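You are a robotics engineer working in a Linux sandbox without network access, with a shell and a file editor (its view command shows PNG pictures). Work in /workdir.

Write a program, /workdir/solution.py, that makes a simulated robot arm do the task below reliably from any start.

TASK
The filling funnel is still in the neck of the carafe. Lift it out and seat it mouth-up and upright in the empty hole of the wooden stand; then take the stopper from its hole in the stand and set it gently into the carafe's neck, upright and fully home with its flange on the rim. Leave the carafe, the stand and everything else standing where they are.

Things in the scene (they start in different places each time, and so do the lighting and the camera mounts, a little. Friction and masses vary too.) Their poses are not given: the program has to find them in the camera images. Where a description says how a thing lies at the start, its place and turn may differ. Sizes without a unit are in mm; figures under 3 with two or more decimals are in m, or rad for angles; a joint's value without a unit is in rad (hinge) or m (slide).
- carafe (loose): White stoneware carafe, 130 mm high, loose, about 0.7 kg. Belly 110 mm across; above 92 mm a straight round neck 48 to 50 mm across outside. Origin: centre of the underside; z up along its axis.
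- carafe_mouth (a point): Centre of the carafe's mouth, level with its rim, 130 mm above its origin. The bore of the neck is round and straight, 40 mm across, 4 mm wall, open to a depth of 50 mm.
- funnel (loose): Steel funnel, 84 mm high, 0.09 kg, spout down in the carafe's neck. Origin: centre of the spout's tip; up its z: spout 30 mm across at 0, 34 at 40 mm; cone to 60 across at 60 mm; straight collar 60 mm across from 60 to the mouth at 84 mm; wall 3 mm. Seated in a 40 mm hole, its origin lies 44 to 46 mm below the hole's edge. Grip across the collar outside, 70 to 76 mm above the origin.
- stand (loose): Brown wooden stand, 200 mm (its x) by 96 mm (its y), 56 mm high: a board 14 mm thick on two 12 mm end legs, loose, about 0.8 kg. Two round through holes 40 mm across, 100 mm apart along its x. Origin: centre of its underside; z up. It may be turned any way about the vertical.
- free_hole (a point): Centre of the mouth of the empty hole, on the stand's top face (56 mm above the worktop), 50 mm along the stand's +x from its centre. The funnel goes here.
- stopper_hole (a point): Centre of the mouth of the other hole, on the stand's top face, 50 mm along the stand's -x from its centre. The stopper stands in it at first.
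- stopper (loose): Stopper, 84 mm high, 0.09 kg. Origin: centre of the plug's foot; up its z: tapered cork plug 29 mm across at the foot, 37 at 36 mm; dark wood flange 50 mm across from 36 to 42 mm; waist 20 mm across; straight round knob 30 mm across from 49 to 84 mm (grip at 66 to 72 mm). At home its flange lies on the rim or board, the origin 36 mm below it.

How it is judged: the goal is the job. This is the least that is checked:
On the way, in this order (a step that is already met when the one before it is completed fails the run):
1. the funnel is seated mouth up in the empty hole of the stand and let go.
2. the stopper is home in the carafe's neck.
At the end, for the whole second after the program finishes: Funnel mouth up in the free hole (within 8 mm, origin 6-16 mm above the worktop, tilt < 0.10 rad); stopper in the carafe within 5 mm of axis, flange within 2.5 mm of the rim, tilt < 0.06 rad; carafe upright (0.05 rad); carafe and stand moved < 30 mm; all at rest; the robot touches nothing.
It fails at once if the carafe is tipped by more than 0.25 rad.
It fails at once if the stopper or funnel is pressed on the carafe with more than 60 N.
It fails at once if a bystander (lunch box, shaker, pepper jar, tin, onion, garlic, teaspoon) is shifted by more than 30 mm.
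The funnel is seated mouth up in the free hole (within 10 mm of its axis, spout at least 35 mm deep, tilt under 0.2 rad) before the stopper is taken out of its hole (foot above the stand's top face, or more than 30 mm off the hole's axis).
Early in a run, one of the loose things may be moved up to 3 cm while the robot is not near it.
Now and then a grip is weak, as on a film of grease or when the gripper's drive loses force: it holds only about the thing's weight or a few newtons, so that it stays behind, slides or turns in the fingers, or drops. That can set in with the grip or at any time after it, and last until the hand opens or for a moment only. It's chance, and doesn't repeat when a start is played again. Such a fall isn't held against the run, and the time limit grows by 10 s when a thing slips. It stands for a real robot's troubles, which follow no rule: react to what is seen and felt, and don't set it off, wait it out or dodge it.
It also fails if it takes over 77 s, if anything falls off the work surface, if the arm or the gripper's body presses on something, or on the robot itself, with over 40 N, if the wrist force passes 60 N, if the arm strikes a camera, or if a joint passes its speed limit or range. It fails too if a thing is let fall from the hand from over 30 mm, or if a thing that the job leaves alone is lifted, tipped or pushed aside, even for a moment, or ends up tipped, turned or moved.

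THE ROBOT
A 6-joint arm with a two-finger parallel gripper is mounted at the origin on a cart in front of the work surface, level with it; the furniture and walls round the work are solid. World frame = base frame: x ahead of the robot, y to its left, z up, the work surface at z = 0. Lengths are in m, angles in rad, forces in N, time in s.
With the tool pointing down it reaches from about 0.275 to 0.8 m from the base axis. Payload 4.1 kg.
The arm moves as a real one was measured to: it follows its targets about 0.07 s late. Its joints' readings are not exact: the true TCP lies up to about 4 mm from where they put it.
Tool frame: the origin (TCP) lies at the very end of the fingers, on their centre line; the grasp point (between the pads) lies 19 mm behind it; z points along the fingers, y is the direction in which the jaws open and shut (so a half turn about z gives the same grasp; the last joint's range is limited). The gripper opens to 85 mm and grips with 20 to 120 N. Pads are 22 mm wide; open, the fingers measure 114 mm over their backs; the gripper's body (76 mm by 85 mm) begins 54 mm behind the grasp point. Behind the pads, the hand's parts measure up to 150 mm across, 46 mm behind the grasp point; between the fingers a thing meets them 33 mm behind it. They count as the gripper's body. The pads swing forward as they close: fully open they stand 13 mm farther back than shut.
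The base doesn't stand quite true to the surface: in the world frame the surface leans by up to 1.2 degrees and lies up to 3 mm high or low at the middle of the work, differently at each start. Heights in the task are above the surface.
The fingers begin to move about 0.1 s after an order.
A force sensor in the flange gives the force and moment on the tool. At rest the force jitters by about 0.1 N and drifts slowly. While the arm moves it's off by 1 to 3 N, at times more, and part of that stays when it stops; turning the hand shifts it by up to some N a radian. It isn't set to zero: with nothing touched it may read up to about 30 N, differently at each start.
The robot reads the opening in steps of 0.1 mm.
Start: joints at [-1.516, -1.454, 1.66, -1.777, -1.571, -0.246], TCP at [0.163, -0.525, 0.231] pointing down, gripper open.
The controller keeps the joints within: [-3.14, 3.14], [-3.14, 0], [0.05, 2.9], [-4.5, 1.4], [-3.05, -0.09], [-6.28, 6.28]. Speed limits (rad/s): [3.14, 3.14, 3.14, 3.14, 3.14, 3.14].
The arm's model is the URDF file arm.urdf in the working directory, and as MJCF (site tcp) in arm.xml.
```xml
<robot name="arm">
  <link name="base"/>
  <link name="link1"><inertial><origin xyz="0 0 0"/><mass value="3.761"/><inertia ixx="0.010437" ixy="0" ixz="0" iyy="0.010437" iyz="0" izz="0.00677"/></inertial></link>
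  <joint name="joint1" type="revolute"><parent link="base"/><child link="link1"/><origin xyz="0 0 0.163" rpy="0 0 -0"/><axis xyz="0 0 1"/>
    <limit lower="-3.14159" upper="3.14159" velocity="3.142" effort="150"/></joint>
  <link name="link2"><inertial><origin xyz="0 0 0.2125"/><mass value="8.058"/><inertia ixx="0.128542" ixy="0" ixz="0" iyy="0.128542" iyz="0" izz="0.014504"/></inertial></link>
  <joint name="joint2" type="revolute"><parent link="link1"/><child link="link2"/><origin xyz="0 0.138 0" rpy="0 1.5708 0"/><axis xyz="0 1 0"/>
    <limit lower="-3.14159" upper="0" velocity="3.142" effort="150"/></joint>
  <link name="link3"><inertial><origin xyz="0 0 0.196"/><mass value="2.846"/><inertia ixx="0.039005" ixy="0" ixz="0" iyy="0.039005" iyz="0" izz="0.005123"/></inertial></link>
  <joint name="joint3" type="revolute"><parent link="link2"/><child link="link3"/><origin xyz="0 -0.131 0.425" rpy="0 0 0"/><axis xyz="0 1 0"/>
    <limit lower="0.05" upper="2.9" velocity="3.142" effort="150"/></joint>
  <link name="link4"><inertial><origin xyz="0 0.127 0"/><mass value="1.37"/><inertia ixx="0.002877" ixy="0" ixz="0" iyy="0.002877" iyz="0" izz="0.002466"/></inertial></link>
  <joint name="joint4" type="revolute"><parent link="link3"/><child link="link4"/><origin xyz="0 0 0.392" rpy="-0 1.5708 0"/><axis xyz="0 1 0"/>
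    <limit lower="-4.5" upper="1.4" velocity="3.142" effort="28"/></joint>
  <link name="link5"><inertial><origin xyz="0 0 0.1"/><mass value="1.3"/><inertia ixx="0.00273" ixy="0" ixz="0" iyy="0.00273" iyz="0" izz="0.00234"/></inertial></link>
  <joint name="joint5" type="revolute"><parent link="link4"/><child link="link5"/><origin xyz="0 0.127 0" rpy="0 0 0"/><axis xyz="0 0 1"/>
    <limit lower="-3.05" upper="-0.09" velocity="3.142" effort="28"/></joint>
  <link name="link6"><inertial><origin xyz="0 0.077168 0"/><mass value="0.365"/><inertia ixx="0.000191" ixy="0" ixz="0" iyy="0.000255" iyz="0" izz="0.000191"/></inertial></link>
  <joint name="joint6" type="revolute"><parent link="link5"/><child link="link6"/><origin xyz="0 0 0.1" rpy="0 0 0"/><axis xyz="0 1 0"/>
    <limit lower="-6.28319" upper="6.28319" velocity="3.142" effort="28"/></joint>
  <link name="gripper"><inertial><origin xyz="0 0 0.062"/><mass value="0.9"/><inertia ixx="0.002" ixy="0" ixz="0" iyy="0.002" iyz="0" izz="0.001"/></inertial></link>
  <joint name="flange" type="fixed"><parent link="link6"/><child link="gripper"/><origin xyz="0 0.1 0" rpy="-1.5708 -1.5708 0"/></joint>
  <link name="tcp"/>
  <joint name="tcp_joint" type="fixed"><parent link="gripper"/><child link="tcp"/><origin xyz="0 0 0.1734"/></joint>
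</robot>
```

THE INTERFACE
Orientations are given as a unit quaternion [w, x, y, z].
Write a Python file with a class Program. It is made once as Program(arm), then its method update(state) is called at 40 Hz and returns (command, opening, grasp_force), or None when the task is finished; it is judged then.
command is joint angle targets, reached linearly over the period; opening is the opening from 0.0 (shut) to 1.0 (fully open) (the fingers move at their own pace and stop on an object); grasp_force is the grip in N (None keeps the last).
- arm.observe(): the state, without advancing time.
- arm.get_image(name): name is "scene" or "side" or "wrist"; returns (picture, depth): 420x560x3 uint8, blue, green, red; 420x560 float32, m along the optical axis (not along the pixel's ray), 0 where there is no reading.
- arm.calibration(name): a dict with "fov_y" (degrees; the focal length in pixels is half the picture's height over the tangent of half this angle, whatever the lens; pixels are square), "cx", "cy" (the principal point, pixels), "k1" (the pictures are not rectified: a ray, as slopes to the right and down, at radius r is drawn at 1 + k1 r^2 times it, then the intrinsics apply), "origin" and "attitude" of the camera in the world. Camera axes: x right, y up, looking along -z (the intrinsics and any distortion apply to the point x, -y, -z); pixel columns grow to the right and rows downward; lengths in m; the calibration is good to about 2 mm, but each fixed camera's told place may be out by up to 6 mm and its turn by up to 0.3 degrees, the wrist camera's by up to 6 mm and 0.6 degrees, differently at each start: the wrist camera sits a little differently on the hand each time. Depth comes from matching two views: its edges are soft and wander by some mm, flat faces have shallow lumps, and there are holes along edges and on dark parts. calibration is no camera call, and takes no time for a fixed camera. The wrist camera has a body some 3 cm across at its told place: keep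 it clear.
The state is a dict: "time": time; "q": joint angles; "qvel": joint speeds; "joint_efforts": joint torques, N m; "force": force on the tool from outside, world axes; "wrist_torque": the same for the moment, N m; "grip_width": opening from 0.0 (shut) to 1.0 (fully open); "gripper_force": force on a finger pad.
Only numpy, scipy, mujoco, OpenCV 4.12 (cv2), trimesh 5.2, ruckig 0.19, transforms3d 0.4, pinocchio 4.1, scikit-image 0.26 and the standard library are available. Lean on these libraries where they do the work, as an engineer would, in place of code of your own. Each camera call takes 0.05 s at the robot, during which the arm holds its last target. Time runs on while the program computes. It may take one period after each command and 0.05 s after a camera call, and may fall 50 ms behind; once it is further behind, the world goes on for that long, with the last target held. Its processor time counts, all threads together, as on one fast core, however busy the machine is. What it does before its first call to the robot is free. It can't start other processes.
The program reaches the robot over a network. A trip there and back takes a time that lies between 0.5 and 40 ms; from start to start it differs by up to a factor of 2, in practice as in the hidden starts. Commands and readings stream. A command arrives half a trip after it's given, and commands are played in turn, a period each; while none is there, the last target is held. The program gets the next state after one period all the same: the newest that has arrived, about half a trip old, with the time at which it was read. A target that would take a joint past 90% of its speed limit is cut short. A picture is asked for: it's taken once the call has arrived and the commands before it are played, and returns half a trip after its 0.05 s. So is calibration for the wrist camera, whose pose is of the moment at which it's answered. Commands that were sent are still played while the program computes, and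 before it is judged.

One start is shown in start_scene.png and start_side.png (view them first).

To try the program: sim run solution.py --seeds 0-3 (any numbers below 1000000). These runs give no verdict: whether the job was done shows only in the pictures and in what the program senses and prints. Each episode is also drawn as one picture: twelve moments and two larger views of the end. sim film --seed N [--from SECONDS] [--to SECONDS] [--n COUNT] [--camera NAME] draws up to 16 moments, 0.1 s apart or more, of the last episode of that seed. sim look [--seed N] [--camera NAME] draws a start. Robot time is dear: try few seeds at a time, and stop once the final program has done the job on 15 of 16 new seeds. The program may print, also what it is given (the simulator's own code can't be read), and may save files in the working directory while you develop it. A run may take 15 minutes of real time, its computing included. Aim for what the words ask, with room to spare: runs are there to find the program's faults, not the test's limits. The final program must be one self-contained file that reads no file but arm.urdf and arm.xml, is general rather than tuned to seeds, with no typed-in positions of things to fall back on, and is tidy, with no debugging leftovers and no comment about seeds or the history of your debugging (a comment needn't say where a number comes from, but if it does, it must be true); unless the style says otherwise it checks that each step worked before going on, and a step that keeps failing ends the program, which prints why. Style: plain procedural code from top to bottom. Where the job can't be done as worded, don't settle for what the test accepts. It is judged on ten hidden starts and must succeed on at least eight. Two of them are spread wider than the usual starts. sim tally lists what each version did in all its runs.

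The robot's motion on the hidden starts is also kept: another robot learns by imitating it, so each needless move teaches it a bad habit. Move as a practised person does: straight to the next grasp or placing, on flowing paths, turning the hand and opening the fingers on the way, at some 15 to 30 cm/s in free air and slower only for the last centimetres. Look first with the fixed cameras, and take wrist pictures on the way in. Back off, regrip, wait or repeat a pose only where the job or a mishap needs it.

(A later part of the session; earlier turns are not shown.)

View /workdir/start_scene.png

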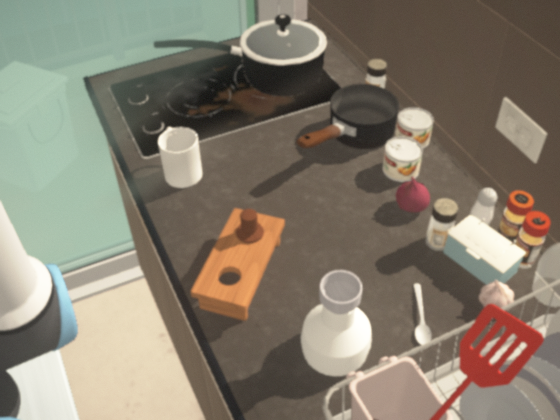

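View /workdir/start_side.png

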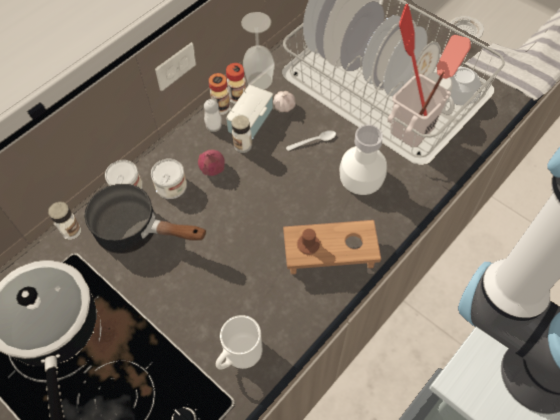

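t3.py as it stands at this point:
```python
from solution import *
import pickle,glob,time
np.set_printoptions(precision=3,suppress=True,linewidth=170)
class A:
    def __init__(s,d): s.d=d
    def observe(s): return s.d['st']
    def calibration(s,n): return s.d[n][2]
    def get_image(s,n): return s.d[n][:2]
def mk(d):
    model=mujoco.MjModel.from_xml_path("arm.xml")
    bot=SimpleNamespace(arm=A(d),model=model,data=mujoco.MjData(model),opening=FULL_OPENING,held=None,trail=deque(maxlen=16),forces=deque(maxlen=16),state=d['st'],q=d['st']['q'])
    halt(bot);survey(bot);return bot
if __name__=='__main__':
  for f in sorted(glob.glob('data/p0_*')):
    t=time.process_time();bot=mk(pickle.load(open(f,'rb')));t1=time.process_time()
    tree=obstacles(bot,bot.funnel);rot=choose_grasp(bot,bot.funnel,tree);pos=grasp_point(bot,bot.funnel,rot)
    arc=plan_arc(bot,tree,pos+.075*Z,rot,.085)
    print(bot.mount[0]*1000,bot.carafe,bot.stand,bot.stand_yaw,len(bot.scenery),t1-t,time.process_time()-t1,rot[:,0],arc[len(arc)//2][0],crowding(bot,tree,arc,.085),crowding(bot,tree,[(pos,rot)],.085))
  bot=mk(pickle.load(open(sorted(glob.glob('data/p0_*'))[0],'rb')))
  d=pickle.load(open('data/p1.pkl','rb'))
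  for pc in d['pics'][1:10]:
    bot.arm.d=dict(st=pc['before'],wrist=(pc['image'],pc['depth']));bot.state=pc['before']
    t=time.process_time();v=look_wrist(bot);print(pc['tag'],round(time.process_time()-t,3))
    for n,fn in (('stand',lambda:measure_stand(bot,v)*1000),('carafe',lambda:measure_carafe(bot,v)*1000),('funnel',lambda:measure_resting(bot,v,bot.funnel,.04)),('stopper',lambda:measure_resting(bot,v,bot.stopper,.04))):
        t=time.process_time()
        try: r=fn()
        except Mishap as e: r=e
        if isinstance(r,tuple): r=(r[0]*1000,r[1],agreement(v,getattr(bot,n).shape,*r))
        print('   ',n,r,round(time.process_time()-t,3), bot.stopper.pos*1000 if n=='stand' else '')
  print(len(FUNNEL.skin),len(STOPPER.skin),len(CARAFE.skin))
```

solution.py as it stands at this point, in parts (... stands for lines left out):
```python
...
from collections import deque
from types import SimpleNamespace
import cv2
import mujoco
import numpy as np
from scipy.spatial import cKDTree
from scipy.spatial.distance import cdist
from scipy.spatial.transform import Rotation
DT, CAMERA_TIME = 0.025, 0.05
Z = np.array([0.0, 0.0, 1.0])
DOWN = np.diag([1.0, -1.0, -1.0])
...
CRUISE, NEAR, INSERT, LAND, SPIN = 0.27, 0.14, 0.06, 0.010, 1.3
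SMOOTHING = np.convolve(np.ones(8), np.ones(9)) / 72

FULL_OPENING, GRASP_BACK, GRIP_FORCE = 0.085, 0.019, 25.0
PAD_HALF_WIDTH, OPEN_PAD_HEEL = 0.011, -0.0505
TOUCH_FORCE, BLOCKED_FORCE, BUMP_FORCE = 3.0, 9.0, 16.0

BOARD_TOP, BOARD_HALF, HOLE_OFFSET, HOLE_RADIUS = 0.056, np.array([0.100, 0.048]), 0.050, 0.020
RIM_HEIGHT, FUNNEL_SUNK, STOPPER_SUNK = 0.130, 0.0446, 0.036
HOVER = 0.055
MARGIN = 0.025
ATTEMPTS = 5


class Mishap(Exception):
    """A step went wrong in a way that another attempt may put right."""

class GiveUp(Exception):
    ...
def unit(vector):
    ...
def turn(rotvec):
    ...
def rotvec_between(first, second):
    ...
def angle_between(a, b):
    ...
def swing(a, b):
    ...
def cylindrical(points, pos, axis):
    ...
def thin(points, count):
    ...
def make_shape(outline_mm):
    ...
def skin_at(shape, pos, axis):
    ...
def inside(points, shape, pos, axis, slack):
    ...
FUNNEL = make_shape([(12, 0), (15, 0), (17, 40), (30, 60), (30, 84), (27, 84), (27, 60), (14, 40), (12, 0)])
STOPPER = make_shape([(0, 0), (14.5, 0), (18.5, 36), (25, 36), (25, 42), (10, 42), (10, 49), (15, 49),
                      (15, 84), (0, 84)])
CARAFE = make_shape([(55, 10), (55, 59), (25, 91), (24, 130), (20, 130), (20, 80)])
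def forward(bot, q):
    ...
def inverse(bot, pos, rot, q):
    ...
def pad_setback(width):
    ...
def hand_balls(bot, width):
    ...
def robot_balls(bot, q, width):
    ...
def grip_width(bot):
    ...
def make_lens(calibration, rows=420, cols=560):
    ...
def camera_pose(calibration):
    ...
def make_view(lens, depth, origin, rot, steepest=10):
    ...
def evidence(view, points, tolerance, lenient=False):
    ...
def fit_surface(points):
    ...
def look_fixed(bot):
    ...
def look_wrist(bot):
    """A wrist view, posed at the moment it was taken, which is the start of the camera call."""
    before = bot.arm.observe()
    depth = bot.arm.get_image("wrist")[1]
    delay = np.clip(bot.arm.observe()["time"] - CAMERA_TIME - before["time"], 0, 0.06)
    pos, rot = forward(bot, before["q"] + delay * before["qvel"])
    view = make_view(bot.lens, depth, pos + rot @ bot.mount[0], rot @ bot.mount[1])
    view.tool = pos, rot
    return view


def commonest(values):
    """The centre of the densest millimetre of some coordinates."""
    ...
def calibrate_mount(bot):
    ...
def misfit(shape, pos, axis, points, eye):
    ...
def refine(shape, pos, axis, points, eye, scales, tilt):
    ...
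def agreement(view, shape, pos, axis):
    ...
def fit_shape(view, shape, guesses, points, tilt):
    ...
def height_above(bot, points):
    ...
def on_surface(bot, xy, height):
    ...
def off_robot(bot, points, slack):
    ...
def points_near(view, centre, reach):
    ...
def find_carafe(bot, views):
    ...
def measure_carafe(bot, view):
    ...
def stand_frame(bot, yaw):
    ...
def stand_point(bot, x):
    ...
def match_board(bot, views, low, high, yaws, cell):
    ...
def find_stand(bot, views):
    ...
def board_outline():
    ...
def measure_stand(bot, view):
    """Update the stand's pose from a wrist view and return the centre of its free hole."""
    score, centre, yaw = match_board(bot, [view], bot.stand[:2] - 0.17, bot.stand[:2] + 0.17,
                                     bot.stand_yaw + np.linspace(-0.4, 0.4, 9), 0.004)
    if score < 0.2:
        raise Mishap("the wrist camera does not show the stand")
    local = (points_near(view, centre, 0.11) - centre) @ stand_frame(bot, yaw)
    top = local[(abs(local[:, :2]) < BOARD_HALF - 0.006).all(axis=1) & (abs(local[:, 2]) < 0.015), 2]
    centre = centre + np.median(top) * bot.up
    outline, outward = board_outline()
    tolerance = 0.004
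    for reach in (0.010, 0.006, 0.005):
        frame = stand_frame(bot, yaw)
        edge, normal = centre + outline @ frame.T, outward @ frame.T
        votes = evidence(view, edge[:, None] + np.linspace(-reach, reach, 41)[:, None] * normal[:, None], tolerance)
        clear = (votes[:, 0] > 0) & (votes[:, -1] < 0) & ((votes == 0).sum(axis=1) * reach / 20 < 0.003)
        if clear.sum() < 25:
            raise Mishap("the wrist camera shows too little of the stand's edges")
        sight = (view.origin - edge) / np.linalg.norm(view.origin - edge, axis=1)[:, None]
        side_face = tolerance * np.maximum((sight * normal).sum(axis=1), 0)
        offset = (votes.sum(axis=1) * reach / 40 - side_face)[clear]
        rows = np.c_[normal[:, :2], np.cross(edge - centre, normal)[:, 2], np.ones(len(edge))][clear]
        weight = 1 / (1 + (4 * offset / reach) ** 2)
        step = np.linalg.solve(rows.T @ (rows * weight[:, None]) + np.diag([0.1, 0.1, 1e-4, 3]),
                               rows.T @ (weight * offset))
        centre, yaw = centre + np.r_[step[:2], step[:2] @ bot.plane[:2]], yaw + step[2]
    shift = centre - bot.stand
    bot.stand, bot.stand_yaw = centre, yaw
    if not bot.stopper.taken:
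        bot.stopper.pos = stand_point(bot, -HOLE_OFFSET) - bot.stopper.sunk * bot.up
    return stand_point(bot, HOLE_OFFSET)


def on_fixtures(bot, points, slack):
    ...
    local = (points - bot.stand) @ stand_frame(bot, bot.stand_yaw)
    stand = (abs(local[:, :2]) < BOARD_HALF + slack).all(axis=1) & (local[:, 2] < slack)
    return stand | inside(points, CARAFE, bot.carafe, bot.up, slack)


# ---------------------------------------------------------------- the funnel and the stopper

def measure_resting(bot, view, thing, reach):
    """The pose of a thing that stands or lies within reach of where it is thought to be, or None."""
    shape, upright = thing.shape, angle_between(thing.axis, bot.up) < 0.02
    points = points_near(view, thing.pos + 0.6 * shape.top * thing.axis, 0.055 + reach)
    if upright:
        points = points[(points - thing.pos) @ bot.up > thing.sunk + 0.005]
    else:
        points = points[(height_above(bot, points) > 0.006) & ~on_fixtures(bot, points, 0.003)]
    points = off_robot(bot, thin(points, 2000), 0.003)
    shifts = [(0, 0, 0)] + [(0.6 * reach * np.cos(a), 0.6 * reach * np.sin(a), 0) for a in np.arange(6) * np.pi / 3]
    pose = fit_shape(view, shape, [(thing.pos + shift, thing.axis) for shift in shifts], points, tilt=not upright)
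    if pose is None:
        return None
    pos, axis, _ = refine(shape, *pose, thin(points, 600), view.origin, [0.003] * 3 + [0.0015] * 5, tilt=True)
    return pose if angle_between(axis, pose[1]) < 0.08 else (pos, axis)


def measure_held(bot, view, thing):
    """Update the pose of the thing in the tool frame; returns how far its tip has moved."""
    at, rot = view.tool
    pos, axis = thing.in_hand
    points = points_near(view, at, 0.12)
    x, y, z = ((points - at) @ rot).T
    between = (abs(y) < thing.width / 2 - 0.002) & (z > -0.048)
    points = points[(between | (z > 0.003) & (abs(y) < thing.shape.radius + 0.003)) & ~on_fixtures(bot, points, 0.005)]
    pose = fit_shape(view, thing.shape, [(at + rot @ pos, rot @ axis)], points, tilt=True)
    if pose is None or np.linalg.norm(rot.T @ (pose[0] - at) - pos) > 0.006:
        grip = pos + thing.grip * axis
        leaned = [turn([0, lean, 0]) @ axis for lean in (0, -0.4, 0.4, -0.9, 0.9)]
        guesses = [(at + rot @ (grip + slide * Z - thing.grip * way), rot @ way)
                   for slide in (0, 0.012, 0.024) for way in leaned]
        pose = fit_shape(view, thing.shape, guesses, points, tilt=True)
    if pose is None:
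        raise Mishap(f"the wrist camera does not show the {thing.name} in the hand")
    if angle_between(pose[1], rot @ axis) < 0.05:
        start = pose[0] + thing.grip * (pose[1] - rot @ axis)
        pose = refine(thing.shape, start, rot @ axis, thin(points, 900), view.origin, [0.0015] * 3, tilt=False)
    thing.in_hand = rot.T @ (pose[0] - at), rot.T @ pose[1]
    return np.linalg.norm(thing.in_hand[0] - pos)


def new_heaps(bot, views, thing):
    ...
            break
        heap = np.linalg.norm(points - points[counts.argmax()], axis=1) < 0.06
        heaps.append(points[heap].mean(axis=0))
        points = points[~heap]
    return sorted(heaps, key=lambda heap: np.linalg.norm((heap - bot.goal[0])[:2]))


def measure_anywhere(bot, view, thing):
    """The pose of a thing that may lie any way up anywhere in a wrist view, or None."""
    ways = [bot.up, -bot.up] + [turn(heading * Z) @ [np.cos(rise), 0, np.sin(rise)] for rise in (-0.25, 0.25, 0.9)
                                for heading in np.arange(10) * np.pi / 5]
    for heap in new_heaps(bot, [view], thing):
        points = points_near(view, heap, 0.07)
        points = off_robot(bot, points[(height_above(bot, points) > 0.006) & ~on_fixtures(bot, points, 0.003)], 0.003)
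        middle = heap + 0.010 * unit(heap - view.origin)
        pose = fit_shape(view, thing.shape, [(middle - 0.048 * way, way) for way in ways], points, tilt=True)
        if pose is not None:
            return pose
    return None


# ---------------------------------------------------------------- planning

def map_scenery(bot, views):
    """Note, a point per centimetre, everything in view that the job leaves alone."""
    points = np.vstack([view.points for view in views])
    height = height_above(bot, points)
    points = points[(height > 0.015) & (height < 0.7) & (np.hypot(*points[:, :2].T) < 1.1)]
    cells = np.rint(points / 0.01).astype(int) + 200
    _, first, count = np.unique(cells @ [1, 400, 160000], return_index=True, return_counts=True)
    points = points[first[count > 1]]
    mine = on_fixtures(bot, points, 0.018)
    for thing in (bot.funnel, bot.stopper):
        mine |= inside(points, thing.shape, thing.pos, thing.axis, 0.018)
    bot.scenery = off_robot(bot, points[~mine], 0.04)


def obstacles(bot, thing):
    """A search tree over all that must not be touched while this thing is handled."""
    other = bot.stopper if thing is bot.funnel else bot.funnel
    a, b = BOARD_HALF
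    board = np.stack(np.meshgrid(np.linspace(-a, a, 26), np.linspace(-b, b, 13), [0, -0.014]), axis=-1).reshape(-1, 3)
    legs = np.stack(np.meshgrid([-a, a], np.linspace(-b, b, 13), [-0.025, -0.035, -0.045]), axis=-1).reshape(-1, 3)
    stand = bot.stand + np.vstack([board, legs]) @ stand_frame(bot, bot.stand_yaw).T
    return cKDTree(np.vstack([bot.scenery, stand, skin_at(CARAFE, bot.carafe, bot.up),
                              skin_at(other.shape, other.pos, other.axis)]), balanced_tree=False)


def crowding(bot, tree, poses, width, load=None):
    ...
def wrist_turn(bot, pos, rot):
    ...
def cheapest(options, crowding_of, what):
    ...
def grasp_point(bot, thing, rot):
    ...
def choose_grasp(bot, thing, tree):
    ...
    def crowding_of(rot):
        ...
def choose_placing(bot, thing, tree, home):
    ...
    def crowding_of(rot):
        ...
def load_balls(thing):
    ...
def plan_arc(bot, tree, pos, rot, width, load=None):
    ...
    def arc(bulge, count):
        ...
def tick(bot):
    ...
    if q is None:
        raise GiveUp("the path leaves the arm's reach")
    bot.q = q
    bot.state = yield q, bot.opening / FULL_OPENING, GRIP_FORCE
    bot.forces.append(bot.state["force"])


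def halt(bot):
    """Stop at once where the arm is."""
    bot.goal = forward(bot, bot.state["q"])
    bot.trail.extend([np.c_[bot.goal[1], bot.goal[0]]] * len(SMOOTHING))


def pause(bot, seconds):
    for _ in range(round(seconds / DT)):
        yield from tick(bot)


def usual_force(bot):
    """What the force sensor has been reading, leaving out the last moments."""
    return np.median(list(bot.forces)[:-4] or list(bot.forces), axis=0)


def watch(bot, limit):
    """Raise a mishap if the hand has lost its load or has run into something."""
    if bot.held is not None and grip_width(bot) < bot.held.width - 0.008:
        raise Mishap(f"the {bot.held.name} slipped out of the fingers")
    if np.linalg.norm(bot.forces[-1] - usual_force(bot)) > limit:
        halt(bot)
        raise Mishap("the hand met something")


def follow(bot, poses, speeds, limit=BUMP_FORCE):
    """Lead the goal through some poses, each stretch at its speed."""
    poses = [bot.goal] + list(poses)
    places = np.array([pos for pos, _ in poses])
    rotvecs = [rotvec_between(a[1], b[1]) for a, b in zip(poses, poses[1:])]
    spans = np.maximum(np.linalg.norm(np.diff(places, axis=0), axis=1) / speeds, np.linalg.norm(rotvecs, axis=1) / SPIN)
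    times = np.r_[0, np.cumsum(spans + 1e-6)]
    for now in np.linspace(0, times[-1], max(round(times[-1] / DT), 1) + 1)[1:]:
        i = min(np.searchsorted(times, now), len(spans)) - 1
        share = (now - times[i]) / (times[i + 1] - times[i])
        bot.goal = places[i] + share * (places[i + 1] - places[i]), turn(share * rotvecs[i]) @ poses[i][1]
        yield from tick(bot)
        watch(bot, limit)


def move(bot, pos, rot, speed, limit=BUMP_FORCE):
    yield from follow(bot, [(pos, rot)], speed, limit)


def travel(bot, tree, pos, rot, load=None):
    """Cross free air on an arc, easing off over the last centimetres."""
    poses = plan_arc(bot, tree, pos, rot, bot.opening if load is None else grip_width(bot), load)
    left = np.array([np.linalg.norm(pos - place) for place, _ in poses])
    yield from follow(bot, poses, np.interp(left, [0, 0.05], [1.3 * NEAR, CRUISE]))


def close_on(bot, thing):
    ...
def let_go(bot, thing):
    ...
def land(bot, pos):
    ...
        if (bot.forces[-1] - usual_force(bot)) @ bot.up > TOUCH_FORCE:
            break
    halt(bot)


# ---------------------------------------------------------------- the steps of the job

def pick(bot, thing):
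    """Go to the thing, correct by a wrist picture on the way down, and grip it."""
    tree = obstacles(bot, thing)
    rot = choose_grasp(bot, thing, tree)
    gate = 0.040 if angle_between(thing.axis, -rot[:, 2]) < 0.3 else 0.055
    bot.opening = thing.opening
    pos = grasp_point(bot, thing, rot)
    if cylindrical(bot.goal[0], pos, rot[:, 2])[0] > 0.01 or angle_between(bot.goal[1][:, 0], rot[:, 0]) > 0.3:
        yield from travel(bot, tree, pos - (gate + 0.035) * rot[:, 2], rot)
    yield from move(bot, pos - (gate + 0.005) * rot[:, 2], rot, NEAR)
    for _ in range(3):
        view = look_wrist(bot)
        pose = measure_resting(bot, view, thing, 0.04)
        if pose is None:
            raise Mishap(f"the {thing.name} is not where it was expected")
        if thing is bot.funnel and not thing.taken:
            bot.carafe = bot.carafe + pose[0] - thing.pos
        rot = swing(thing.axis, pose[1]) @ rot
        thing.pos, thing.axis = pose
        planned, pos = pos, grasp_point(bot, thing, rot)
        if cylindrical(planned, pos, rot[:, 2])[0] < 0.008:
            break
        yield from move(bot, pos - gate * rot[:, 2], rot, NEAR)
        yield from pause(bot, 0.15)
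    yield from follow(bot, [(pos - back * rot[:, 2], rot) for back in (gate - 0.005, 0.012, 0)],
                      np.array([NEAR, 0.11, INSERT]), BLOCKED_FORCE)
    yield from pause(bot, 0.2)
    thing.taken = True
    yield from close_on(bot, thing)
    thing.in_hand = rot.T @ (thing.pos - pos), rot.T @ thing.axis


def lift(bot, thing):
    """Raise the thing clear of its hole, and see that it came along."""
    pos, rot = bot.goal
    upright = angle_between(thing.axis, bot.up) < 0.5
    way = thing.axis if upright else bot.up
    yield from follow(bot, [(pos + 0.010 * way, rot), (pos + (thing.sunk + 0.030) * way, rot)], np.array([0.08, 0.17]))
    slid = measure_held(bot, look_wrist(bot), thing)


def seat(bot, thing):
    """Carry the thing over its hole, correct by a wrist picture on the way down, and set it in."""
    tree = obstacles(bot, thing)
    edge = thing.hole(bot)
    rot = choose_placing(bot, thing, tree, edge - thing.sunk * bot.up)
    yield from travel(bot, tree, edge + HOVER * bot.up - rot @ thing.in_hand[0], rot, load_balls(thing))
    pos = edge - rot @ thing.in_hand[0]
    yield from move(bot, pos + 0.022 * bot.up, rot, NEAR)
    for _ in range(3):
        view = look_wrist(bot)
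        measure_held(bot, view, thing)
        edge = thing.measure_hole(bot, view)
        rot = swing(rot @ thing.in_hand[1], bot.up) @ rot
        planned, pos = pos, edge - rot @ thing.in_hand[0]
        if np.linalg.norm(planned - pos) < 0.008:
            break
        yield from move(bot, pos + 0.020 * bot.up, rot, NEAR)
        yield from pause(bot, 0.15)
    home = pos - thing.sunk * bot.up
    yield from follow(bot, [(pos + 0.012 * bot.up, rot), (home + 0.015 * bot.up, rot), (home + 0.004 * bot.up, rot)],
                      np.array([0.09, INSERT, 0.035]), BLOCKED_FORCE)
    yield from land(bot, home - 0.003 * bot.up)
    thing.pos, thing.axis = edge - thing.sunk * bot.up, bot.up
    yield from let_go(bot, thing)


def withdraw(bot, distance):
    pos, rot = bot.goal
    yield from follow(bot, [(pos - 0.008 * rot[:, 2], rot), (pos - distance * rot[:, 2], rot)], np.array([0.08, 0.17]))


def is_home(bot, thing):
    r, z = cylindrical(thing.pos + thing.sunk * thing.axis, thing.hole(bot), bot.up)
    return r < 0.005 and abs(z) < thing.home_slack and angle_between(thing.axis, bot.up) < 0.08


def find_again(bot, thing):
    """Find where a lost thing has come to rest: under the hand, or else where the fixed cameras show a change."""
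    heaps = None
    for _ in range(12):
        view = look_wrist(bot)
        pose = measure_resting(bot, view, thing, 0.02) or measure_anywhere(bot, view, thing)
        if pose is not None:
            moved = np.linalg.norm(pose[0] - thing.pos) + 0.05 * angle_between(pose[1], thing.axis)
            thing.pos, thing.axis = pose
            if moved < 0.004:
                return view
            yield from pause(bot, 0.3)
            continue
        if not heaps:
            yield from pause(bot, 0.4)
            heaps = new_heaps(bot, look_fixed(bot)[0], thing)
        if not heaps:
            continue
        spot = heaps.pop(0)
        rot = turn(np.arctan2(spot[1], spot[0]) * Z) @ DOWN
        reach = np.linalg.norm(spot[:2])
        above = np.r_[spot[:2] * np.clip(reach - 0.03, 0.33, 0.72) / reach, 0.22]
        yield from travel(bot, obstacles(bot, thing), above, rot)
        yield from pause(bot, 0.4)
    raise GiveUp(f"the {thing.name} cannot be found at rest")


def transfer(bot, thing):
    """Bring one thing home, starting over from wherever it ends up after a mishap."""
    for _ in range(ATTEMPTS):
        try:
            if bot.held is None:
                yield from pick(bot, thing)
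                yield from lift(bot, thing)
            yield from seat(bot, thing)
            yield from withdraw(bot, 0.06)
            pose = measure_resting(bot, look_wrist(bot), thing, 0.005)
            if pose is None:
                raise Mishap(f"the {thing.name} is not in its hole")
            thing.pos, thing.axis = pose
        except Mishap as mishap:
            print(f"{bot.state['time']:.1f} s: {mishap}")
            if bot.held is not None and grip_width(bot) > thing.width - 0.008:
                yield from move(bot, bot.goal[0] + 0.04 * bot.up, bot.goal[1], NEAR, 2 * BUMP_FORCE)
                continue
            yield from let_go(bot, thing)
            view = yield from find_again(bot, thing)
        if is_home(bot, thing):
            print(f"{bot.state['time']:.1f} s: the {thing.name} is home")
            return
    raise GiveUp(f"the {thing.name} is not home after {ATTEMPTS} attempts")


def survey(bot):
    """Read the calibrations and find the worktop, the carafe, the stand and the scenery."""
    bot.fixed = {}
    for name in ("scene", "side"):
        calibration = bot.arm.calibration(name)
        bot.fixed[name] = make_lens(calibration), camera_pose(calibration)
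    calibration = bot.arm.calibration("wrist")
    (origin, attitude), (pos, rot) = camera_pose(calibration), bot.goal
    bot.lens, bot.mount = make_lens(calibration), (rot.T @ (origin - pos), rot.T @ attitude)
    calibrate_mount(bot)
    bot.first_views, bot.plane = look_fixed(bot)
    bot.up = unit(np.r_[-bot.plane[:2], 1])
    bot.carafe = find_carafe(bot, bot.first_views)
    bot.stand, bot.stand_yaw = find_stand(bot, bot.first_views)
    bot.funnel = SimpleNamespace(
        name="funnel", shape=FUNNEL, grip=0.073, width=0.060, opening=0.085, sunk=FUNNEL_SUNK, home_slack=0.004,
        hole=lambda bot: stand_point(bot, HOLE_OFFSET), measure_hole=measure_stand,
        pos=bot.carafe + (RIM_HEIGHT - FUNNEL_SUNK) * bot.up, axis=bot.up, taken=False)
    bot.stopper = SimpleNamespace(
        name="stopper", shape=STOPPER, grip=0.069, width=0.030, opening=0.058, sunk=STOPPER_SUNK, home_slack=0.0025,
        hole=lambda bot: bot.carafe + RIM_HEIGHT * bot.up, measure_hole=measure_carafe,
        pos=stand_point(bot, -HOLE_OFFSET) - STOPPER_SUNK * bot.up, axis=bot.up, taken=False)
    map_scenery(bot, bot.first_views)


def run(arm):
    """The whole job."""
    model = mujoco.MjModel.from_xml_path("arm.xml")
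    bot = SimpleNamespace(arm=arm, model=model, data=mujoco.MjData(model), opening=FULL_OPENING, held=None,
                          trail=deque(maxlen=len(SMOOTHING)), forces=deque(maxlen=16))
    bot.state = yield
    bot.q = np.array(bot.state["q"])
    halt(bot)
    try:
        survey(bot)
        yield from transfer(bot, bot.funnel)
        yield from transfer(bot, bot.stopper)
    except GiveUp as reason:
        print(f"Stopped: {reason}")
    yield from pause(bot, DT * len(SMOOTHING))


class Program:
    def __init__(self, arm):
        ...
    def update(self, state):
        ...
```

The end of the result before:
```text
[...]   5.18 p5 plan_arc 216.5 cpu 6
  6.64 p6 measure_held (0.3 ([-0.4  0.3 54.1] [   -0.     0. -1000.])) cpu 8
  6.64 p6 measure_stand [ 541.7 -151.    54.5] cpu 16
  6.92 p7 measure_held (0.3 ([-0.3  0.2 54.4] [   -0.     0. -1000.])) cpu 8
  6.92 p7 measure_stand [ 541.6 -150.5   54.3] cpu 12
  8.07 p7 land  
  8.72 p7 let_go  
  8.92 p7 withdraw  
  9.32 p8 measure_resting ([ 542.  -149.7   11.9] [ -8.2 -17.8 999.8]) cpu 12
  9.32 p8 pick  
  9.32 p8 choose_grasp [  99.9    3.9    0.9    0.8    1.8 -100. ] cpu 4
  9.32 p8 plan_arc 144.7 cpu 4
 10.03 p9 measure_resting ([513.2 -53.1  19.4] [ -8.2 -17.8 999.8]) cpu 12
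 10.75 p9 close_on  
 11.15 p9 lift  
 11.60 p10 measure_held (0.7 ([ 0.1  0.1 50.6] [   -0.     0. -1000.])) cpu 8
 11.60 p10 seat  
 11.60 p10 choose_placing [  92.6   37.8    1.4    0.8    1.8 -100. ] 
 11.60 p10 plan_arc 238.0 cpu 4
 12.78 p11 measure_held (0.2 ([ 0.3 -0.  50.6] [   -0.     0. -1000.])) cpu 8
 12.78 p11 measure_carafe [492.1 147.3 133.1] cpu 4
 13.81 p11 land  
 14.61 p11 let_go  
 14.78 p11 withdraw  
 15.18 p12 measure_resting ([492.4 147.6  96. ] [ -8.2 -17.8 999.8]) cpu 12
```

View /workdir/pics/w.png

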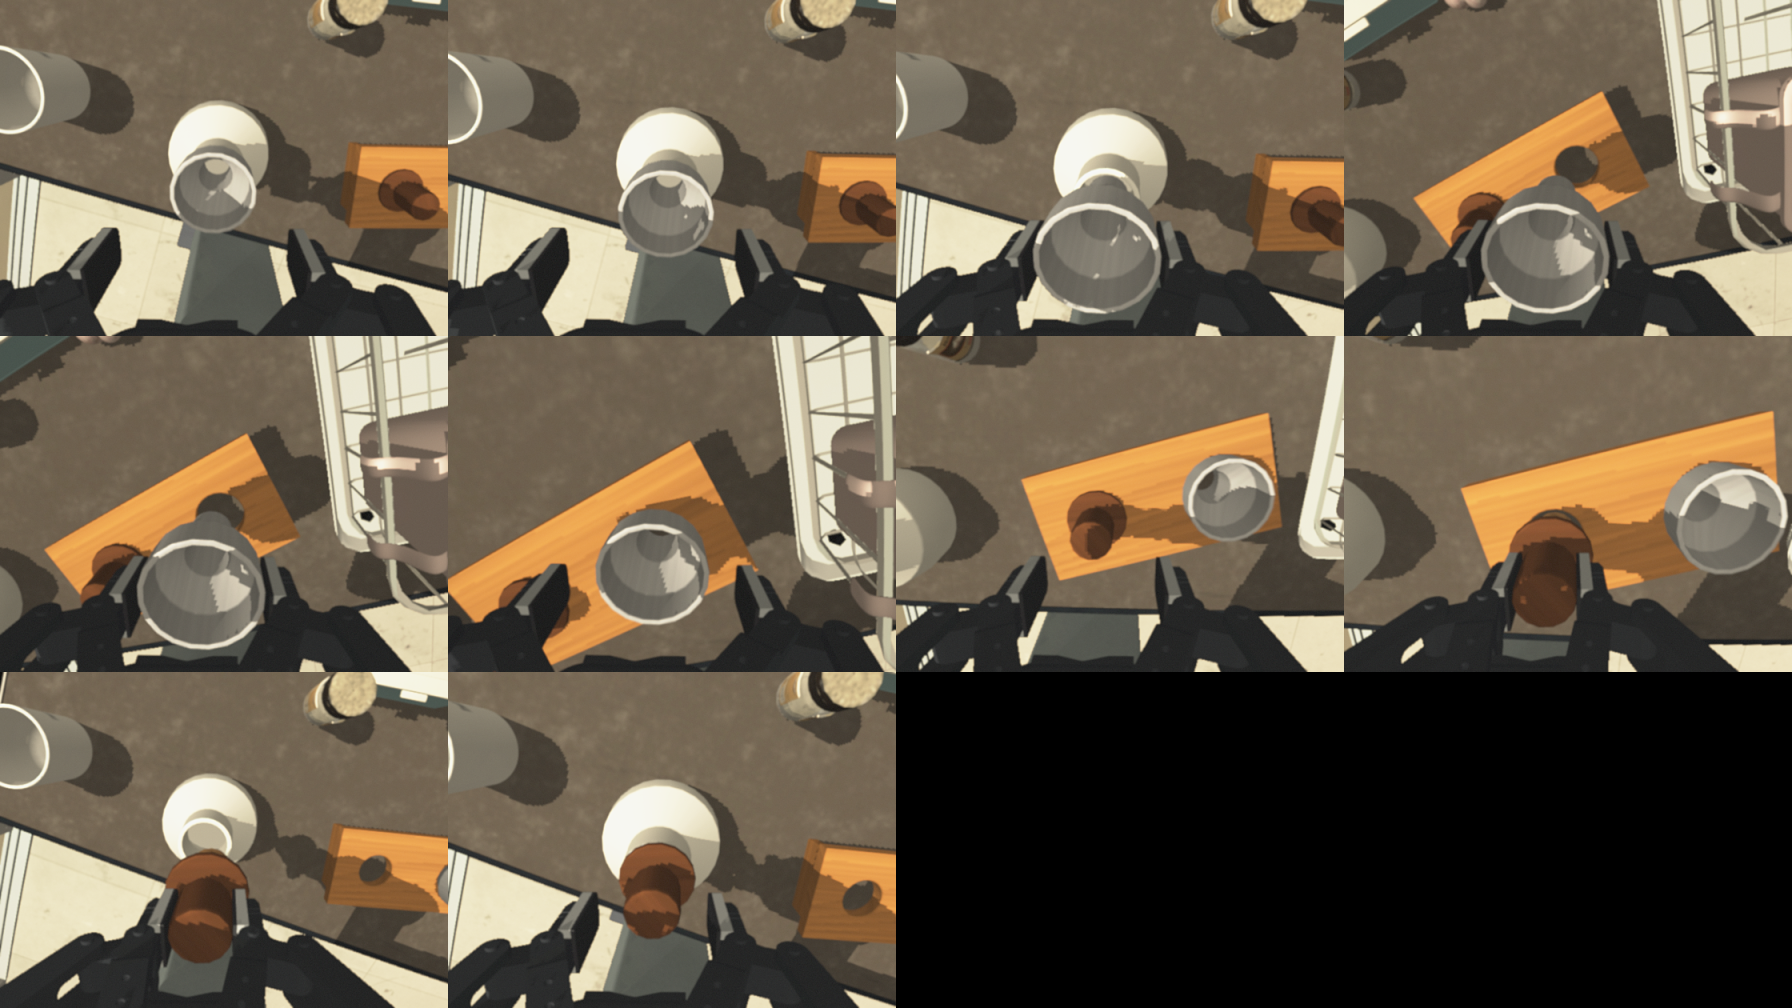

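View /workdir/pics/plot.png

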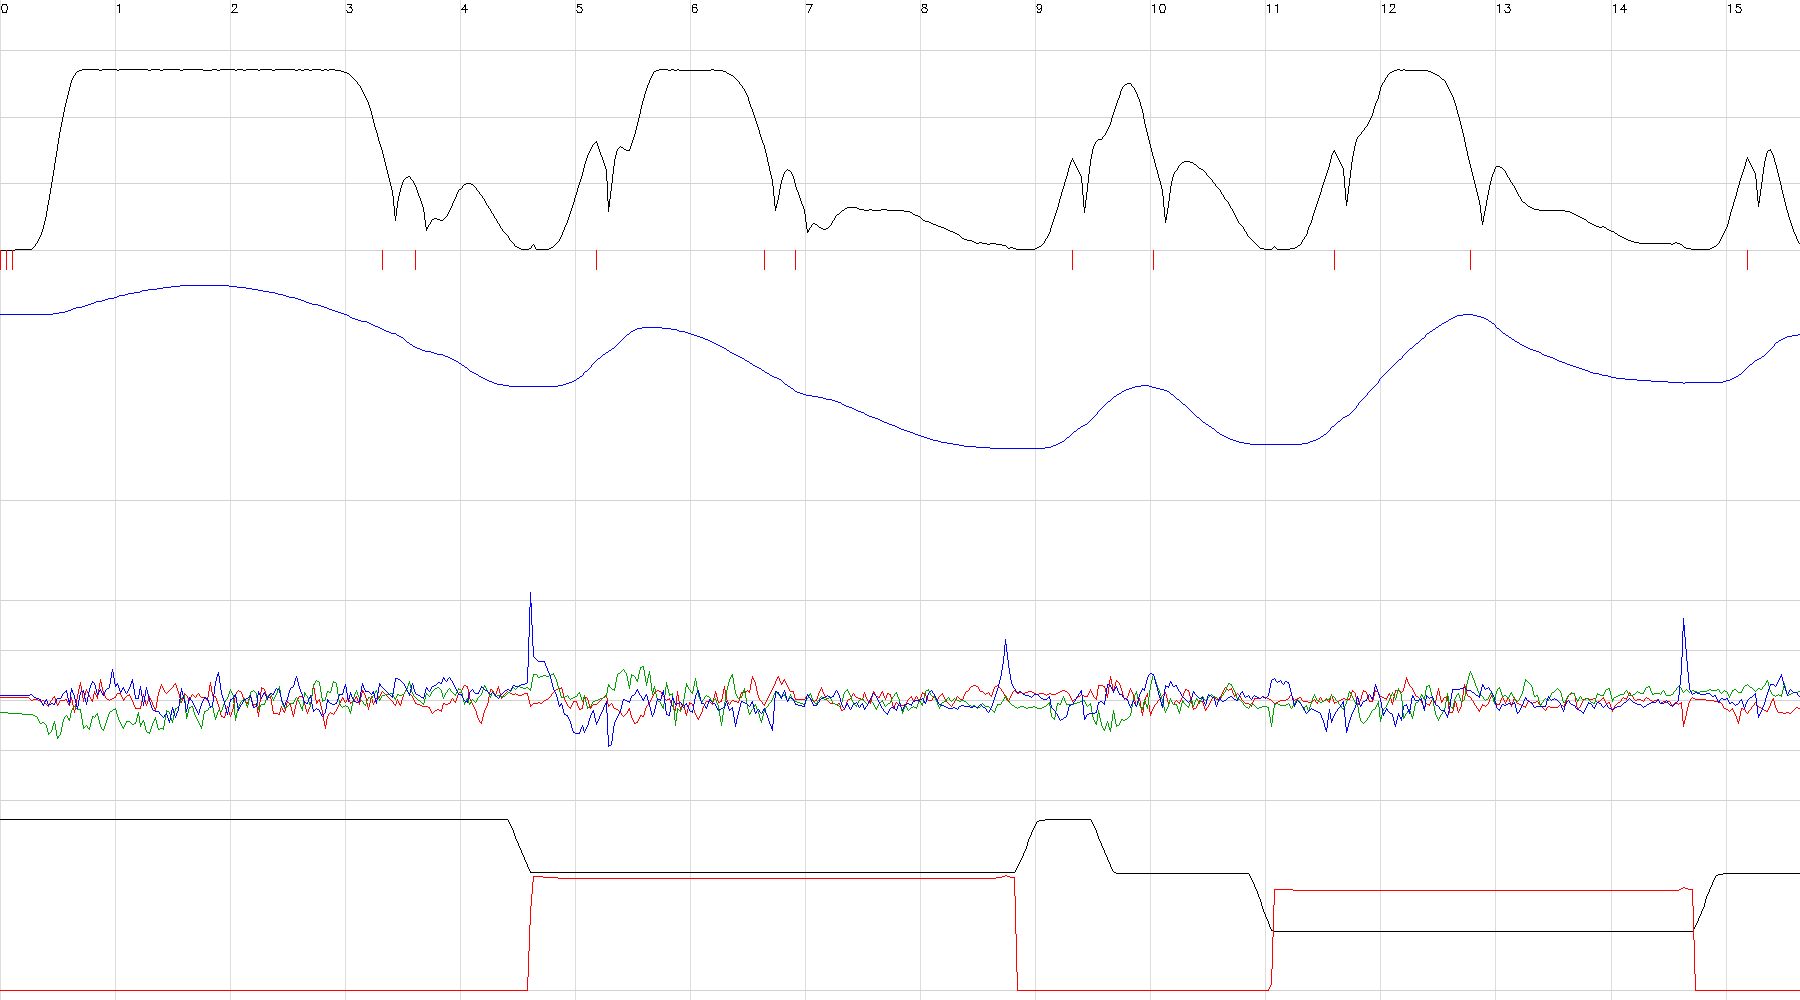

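```bash
cd /workdir; python - <<'E'
s=open('solution.py').read()
def rep(a,b,n=1):
    global s
    assert s.count(a)>=1,a
    s=s.replace(a,b)
def block(a,b,new):
    global s
    i=s.index(a);j=s.index(b,i);s=s[:i]+new+s[j:]

rep('''    view.tool = pos, rot
    return view
''','''    view.tool = pos, rot
    height = height_above(bot, thin(points_near(view, pos * [1, 1, 0], 0.15), 2000))
    if (abs(height) < 0.010).sum() > 200:
        bot.plane[2] += np.median(height[abs(height) < 0.010])
    return view
''')
rep("    shift = centre - bot.stand\n","")

block("def measure_resting","def measure_held",'''def loose_points(bot, view, centre, reach):
    """A view's points round a place, less those of the worktop, the stand, the carafe and the robot."""
    points = thin(points_near(view, centre, reach), 3000)
    return off_robot(bot, points[(height_above(bot, points) > 0.005) & ~on_fixtures(bot, points, 0.003)], 0.003)


def measure_resting(bot, view, thing, pos, axis, reach):
    """The pose of a thing that stands or lies within reach of an expected pose, or None."""
    shape, upright = thing.shape, angle_between(axis, bot.up) < 0.02
    centre = pos + 0.6 * shape.top * axis
    if upright:
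        points = points_near(view, centre, 0.055 + reach)
        points = off_robot(bot, thin(points[(points - pos) @ bot.up > thing.sunk + 0.005], 2000), 0.003)
    else:
        points = loose_points(bot, view, centre, 0.055 + reach)
    shifts = [(0, 0, 0)] + [(0.6 * reach * np.cos(a), 0.6 * reach * np.sin(a), 0) for a in np.arange(6) * np.pi / 3]
    pose = fit_shape(view, shape, [(pos + shift, axis) for shift in shifts], points, tilt=not upright)
    if pose is None or not upright:
        return pose
    leaning = refine(shape, *pose, thin(points, 600), view.origin, [0.003] * 3 + [0.0015] * 5, tilt=True)[:2]
    return pose if angle_between(leaning[1], axis) < 0.08 else leaning


''')
block("def measure_anywhere","# ---------------------------------------------------------------- planning",'''def measure_anywhere(bot, view, thing):
    """The pose of a thing wherever a wrist view shows it: where it was, in its hole, or fallen. Else None."""
    for pos, axis in ((thing.pos, thing.axis), (thing.hole(bot) - thing.sunk * bot.up, bot.up)):
        pose = measure_resting(bot, view, thing, pos, axis, 0.02)
        if pose is not None:
            return pose
    ways = [bot.up, -bot.up] + [turn(heading * Z) @ [np.cos(rise), 0, np.sin(rise)] for rise in (-0.25, 0.25, 0.9)
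                                for heading in np.arange(10) * np.pi / 5]
    for heap in new_heaps(bot, [view], thing) + [bot.carafe + (RIM_HEIGHT + 0.025) * bot.up]:
        middle = heap + 0.010 * unit(heap - view.origin)
        guesses = [(middle - 0.048 * way, way) for way in ways]
        pose = fit_shape(view, thing.shape, guesses, loose_points(bot, view, heap, 0.07), tilt=True)
        if pose is not None:
            return pose
    return None


''')
block("def map_scenery","def obstacles",'''def map_scenery(bot, views, blur):
    """Note everything in view that the job leaves alone, and forget what is seen to be gone."""
    points = np.vstack([view.points for view in views])
    height = height_above(bot, points)
    points = points[(height > blur) & (height < 0.7) & (np.hypot(*points[:, :2].T) < 1.1)]
    cells = np.rint(points / 0.008).astype(int) + 200
    _, first, count = np.unique(cells @ [1, 400, 160000], return_index=True, return_counts=True)
    points = off_robot(bot, points[first[count > 1]], 0.02 + blur)
    gone = np.any([evidence(view, bot.scenery, 0.003) < 0 for view in views], axis=0)
    points = np.vstack([points, bot.scenery[~gone]])
    known = on_fixtures(bot, points, blur + 0.003)
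    for thing in (bot.funnel, bot.stopper):
        known |= inside(points, thing.shape, thing.pos, thing.axis, blur + 0.003)
    bot.scenery = points[~known]


''')
rep("    map_scenery(bot, bot.first_views)","    bot.scenery = np.zeros((0, 3))\n    map_scenery(bot, bot.first_views, 0.015)")
rep('''def halt(bot):
    """Stop at once where the arm is."""
    bot.goal = forward(bot, bot.state["q"])
''','''def halt(bot, q):
    """Stop at once, at these joint angles."""
    bot.goal = forward(bot, q)
''')
block("def watch","def follow",'''def watch(bot, limit):
    """Stop and raise a mishap if the hand has lost its load or has run into something."""
    if grip_width(bot) < bot.held_width - 0.004:
        halt(bot, bot.q)
        raise Mishap("the load slipped out of the fingers")
    if np.linalg.norm(bot.forces[-1] - usual_force(bot)) > limit:
        halt(bot, bot.state["q"])
        raise Mishap("the hand met something")


''')
rep('''            break
    halt(bot)
''','''            break
    halt(bot, bot.state["q"])
''')
rep('''    halt(bot)
    try''','''    halt(bot, bot.q)
    try''')
rep("held=None,","held_width=0.0,")
block("def travel","def land",'''def travel(bot, tree, pos, rot, opening=None, load=None):
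    """Cross free air on an arc, setting the fingers on the way and easing off over the last centimetres."""
    poses = plan_arc(bot, tree, pos, rot, max(grip_width(bot), opening or 0), load)
    left = np.array([np.linalg.norm(pos - place) for place, _ in poses])
    speeds = np.interp(left, [0, 0.05], [1.3 * NEAR, CRUISE])
    half = len(poses) // 2
    yield from follow(bot, poses[:half], speeds[:half])
    bot.opening = opening or bot.opening
    yield from follow(bot, poses[half:], speeds[half:])


def close_on(bot, thing):
    """Shut the fingers and check that they stop at the thing's width and press on it."""
    bot.opening = 0.0
    widths = []
    for _ in range(60):
        yield from tick(bot)
        widths.append(grip_width(bot))
        if len(widths) > 8 and widths[-4] - widths[-1] < 0.0003 and widths[-1] < thing.opening - 0.006:
            break
    if abs(widths[-1] - thing.width) > 0.006:
        raise Mishap(f"the fingers closed to {1000 * widths[-1]:.0f} mm instead of on the {thing.name}")
    if bot.state["gripper_force"] < 0.4 * GRIP_FORCE:
        raise Mishap(f"the fingers hardly press on the {thing.name}")
    bot.held_width = widths[-1]


def let_go(bot, thing):
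    """Open the fingers until they are well clear of the thing."""
    bot.held_width, bot.opening = 0.0, thing.opening
    for _ in range(60):
        if grip_width(bot) > thing.width + 0.008:
            return
        yield from tick(bot)
    raise GiveUp("the fingers do not open")


''')
block("def pick","def survey",'''def pick(bot, thing):
    """Go to the thing, correct by a wrist picture on the way down, and grip it."""
    tree = obstacles(bot, thing)
    rot = choose_grasp(bot, thing, tree)
    gate = 0.040 if angle_between(thing.axis, -rot[:, 2]) < 0.3 else 0.055
    pos = grasp_point(bot, thing, rot)
    if cylindrical(bot.goal[0], pos, rot[:, 2])[0] > 0.008 or np.linalg.norm(rotvec_between(bot.goal[1], rot)) > 0.2:
        yield from travel(bot, tree, pos - (gate + 0.035) * rot[:, 2], rot, thing.opening)
    height = min(gate + 0.005, (pos - bot.goal[0]) @ rot[:, 2])
    yield from move(bot, pos - height * rot[:, 2], rot, NEAR)
    for _ in range(3):
        pose = measure_resting(bot, look_wrist(bot), thing, thing.pos, thing.axis, 0.04)
        if pose is None:
            raise Mishap(f"the {thing.name} is not where it was expected")
        if thing is bot.funnel and not thing.taken:
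            bot.carafe = bot.carafe + pose[0] - thing.pos
        rot = swing(thing.axis, pose[1]) @ rot
        thing.pos, thing.axis = pose
        planned, pos = pos, grasp_point(bot, thing, rot)
        if cylindrical(planned, pos, rot[:, 2])[0] < RELOOK:
            break
        yield from move(bot, pos - height * rot[:, 2], rot, NEAR)
    yield from follow(bot, [(pos - min(back, height) * rot[:, 2], rot) for back in (gate - 0.005, 0.012, 0)],
                      np.array([NEAR, 0.11, INSERT]), BLOCKED_FORCE)
    yield from pause(bot, 0.2)
    thing.taken = True
    yield from close_on(bot, thing)
    thing.in_hand = rot.T @ (thing.pos - pos), rot.T @ thing.axis


def set_down(bot, thing, home, rot):
    """Lower the held thing, ever more slowly, until it touches with its origin at home."""
    pos = home - rot @ thing.in_hand[0]
    heights = np.minimum([thing.sunk + 0.012, 0.015, 0.004], max((bot.goal[0] - pos) @ bot.up, 0.004))
    yield from follow(bot, [(pos + height * bot.up, rot) for height in heights],
                      np.array([0.10, INSERT, 0.035]), BLOCKED_FORCE)
    yield from land(bot, pos - 0.003 * bot.up)
    yield from let_go(bot, thing)


def lift(bot, thing):
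    """Raise the thing clear of its hole. If it lags behind the hand, put it back to be gripped afresh."""
    pos, rot = bot.goal
    upright = angle_between(thing.axis, bot.up) < 0.5
    way = thing.axis if upright else bot.up
    yield from follow(bot, [(pos + 0.010 * way, rot), (pos + (thing.sunk + 0.030) * way, rot)], np.array([0.08, 0.17]))
    if measure_held(bot, look_wrist(bot), thing) > 0.005 and upright:
        halt(bot, bot.q)
        yield from set_down(bot, thing, thing.pos, rot)
        raise Mishap(f"the {thing.name} slid in the fingers")


def seat(bot, thing):
    """Carry the thing over its hole, correct by a wrist picture on the way down, and set it in."""
    tree = obstacles(bot, thing)
    edge = thing.hole(bot)
    rot = choose_placing(bot, thing, tree, edge - thing.sunk * bot.up)
    pos = edge - rot @ thing.in_hand[0]
    yield from travel(bot, tree, pos + HOVER * bot.up, rot, load=load_balls(thing))
    yield from move(bot, pos + 0.022 * bot.up, rot, NEAR)
    for _ in range(3):
        view = look_wrist(bot)
        slid = measure_held(bot, view, thing)
        edge = thing.measure_hole(bot, view)
        rot = swing(rot @ thing.in_hand[1], bot.up) @ rot
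        planned, pos = pos, edge - rot @ thing.in_hand[0]
        if np.linalg.norm(planned - pos) < RELOOK and slid < 0.010:
            break
        yield from move(bot, pos + 0.018 * bot.up, rot, NEAR)
    yield from set_down(bot, thing, edge - thing.sunk * bot.up, rot)


def withdraw(bot, distance):
    """Back the hand away along its fingers."""
    pos, rot = bot.goal
    yield from follow(bot, [(pos - 0.008 * rot[:, 2], rot), (pos - distance * rot[:, 2], rot)], np.array([0.08, 0.17]))


def is_home(bot, thing, pos, axis):
    r, z = cylindrical(pos + thing.sunk * axis, thing.hole(bot), bot.up)
    return r < 0.005 and abs(z) < thing.home_slack and angle_between(axis, bot.up) < 0.08


def look_from_above(bot, thing, spot, height):
    """Take the wrist camera to where it looks down on a spot."""
    reach = np.linalg.norm(spot[:2])
    above = np.r_[spot[:2] * np.clip(reach - 0.03, 0.33, 0.72) / reach, height]
    yield from travel(bot, obstacles(bot, thing), above, turn(np.arctan2(spot[1], spot[0]) * Z) @ DOWN)
    yield from pause(bot, 0.4)


def find_again(bot, thing):
    """Find where a lost thing has come to rest: under the hand, or else where the fixed cameras show a change."""
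    visited, deadline = [], bot.state["time"] + 25
    while bot.state["time"] < deadline:
        view = look_wrist(bot)
        pose = measure_anywhere(bot, view, thing)
        if pose is not None:
            moved = np.linalg.norm(pose[0] - thing.pos) + 0.04 * angle_between(pose[1], thing.axis)
            thing.pos, thing.axis = pose
            if moved < 0.004 or is_home(bot, thing, *pose):
                map_scenery(bot, [view], 0.005)
                return
            yield from pause(bot, 0.3)
            continue
        yield from pause(bot, 0.3)
        heaps = [heap for heap in new_heaps(bot, look_fixed(bot)[0], thing)
                 if sum(np.linalg.norm(heap - spot) < 0.03 for spot in visited) < 1]
        if heaps:
            visited.append(heaps[0])
            yield from look_from_above(bot, thing, heaps[0], 0.20)
        else:
            visited = []
            yield from look_from_above(bot, thing, 0.35 * (bot.stand + bot.carafe), 0.30)
    raise GiveUp(f"the {thing.name} cannot be found at rest")


def still_to_carry(bot, thing):
    """After a mishap: whether the thing is still in the hand and not yet home."""
    yield from pause(bot, 0.1)
    if not bot.held_width or grip_width(bot) < bot.held_width - 0.004:
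        return False
    view = look_wrist(bot)
    try:
        measure_held(bot, view, thing)
    except Mishap:
        return True
    (at, rot), (pos, axis) = view.tool, thing.in_hand
    return not is_home(bot, thing, at + rot @ pos, rot @ axis)


def transfer(bot, thing):
    """Bring one thing home, carrying on from wherever it is after a mishap."""
    for _ in range(ATTEMPTS):
        try:
            if not bot.held_width:
                yield from pick(bot, thing)
                yield from lift(bot, thing)
            else:
                rise = thing.hole(bot)[2] + 0.025 - (bot.goal[0] + bot.goal[1] @ thing.in_hand[0])[2]
                yield from move(bot, bot.goal[0] + np.clip(rise, 0.01, 0.08) * bot.up, bot.goal[1], NEAR)
            yield from seat(bot, thing)
            yield from withdraw(bot, 0.06)
            pose = measure_resting(bot, look_wrist(bot), thing, thing.hole(bot) - thing.sunk * bot.up, bot.up, 0.005)
            if pose is None or not is_home(bot, thing, *pose):
                raise Mishap(f"the {thing.name} does not sit right in its hole")
            thing.pos, thing.axis = pose
        except Mishap as mishap:
            print(f"{bot.state['time']:.1f} s: {mishap}")
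            if (yield from still_to_carry(bot, thing)):
                continue
            yield from let_go(bot, thing)
            yield from withdraw(bot, 0.04)
            yield from find_again(bot, thing)
        if is_home(bot, thing, thing.pos, thing.axis):
            print(f"{bot.state['time']:.1f} s: the {thing.name} is home")
            return
    raise GiveUp(f"the {thing.name} is not home after {ATTEMPTS} attempts")


''')
rep("HOVER = 0.055\n","HOVER, RELOOK = 0.055, 0.020\n")
open('solution.py','w').write(s)
E
sed -i 's/halt(bot);survey/halt(bot,bot.q);survey/; s/held=None/held_width=0/' t3.py
cat solution.py dev_tail.py > dev.py; sim run dev.py --seeds 5-9
```

```text
seed 5: ran (15.22 s, 0.07 s of it while the program computed)
  peaks (forces smoothed over 0.04 s; joint_speed as a share of its limit): {'wrist_N': 5.32, 'joint_speed': 0.19}
  printed:
    7.9 s: the funnel is home
    13.5 s: the stopper is home
    log 1799222328796
seed 6: ran (16.88 s, 0.07 s of it while the program computed)
  peaks (forces smoothed over 0.04 s; joint_speed as a share of its limit): {'wrist_N': 4.96, 'joint_speed': 0.28}
  printed:
    8.9 s: the funnel is home
    15.1 s: the stopper is home
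    log 1799222328949
seed 7: ran (17.17 s, 0.07 s of it while the program computed)
  peaks (forces smoothed over 0.04 s; joint_speed as a share of its limit): {'wrist_N': 3.65, 'joint_speed': 0.26}
  printed:
    8.6 s: the funnel is home
    15.4 s: the stopper is home
    log 1799222328746
seed 8: ran (15.85 s, 0.07 s of it while the program computed)
  peaks (forces smoothed over 0.04 s; joint_speed as a share of its limit): {'wrist_N': 6.43, 'joint_speed': 0.24}
  printed:
    8.5 s: the funnel is home
    14.1 s: the stopper is home
    log 1799222328870
seed 9: ran (16.75 s, 0.06 s of it while the program computed)
  peaks (forces smoothed over 0.04 s; joint_speed as a share of its limit): {'wrist_N': 5.89, 'joint_speed': 0.24}
  printed:
    8.6 s: the funnel is home
    15.0 s: the stopper is home
    log 1799222361887
seed 5 drawn, picture: /workdir/pics/film_12_5.png
seed 6 drawn, picture: /workdir/pics/film_12_6.png
seed 7 drawn, picture: /workdir/pics/film_12_7.png
seed 8 drawn, picture: /workdir/pics/film_12_8.png
seed 9 drawn, picture: /workdir/pics/film_12_9.png
5 run
```

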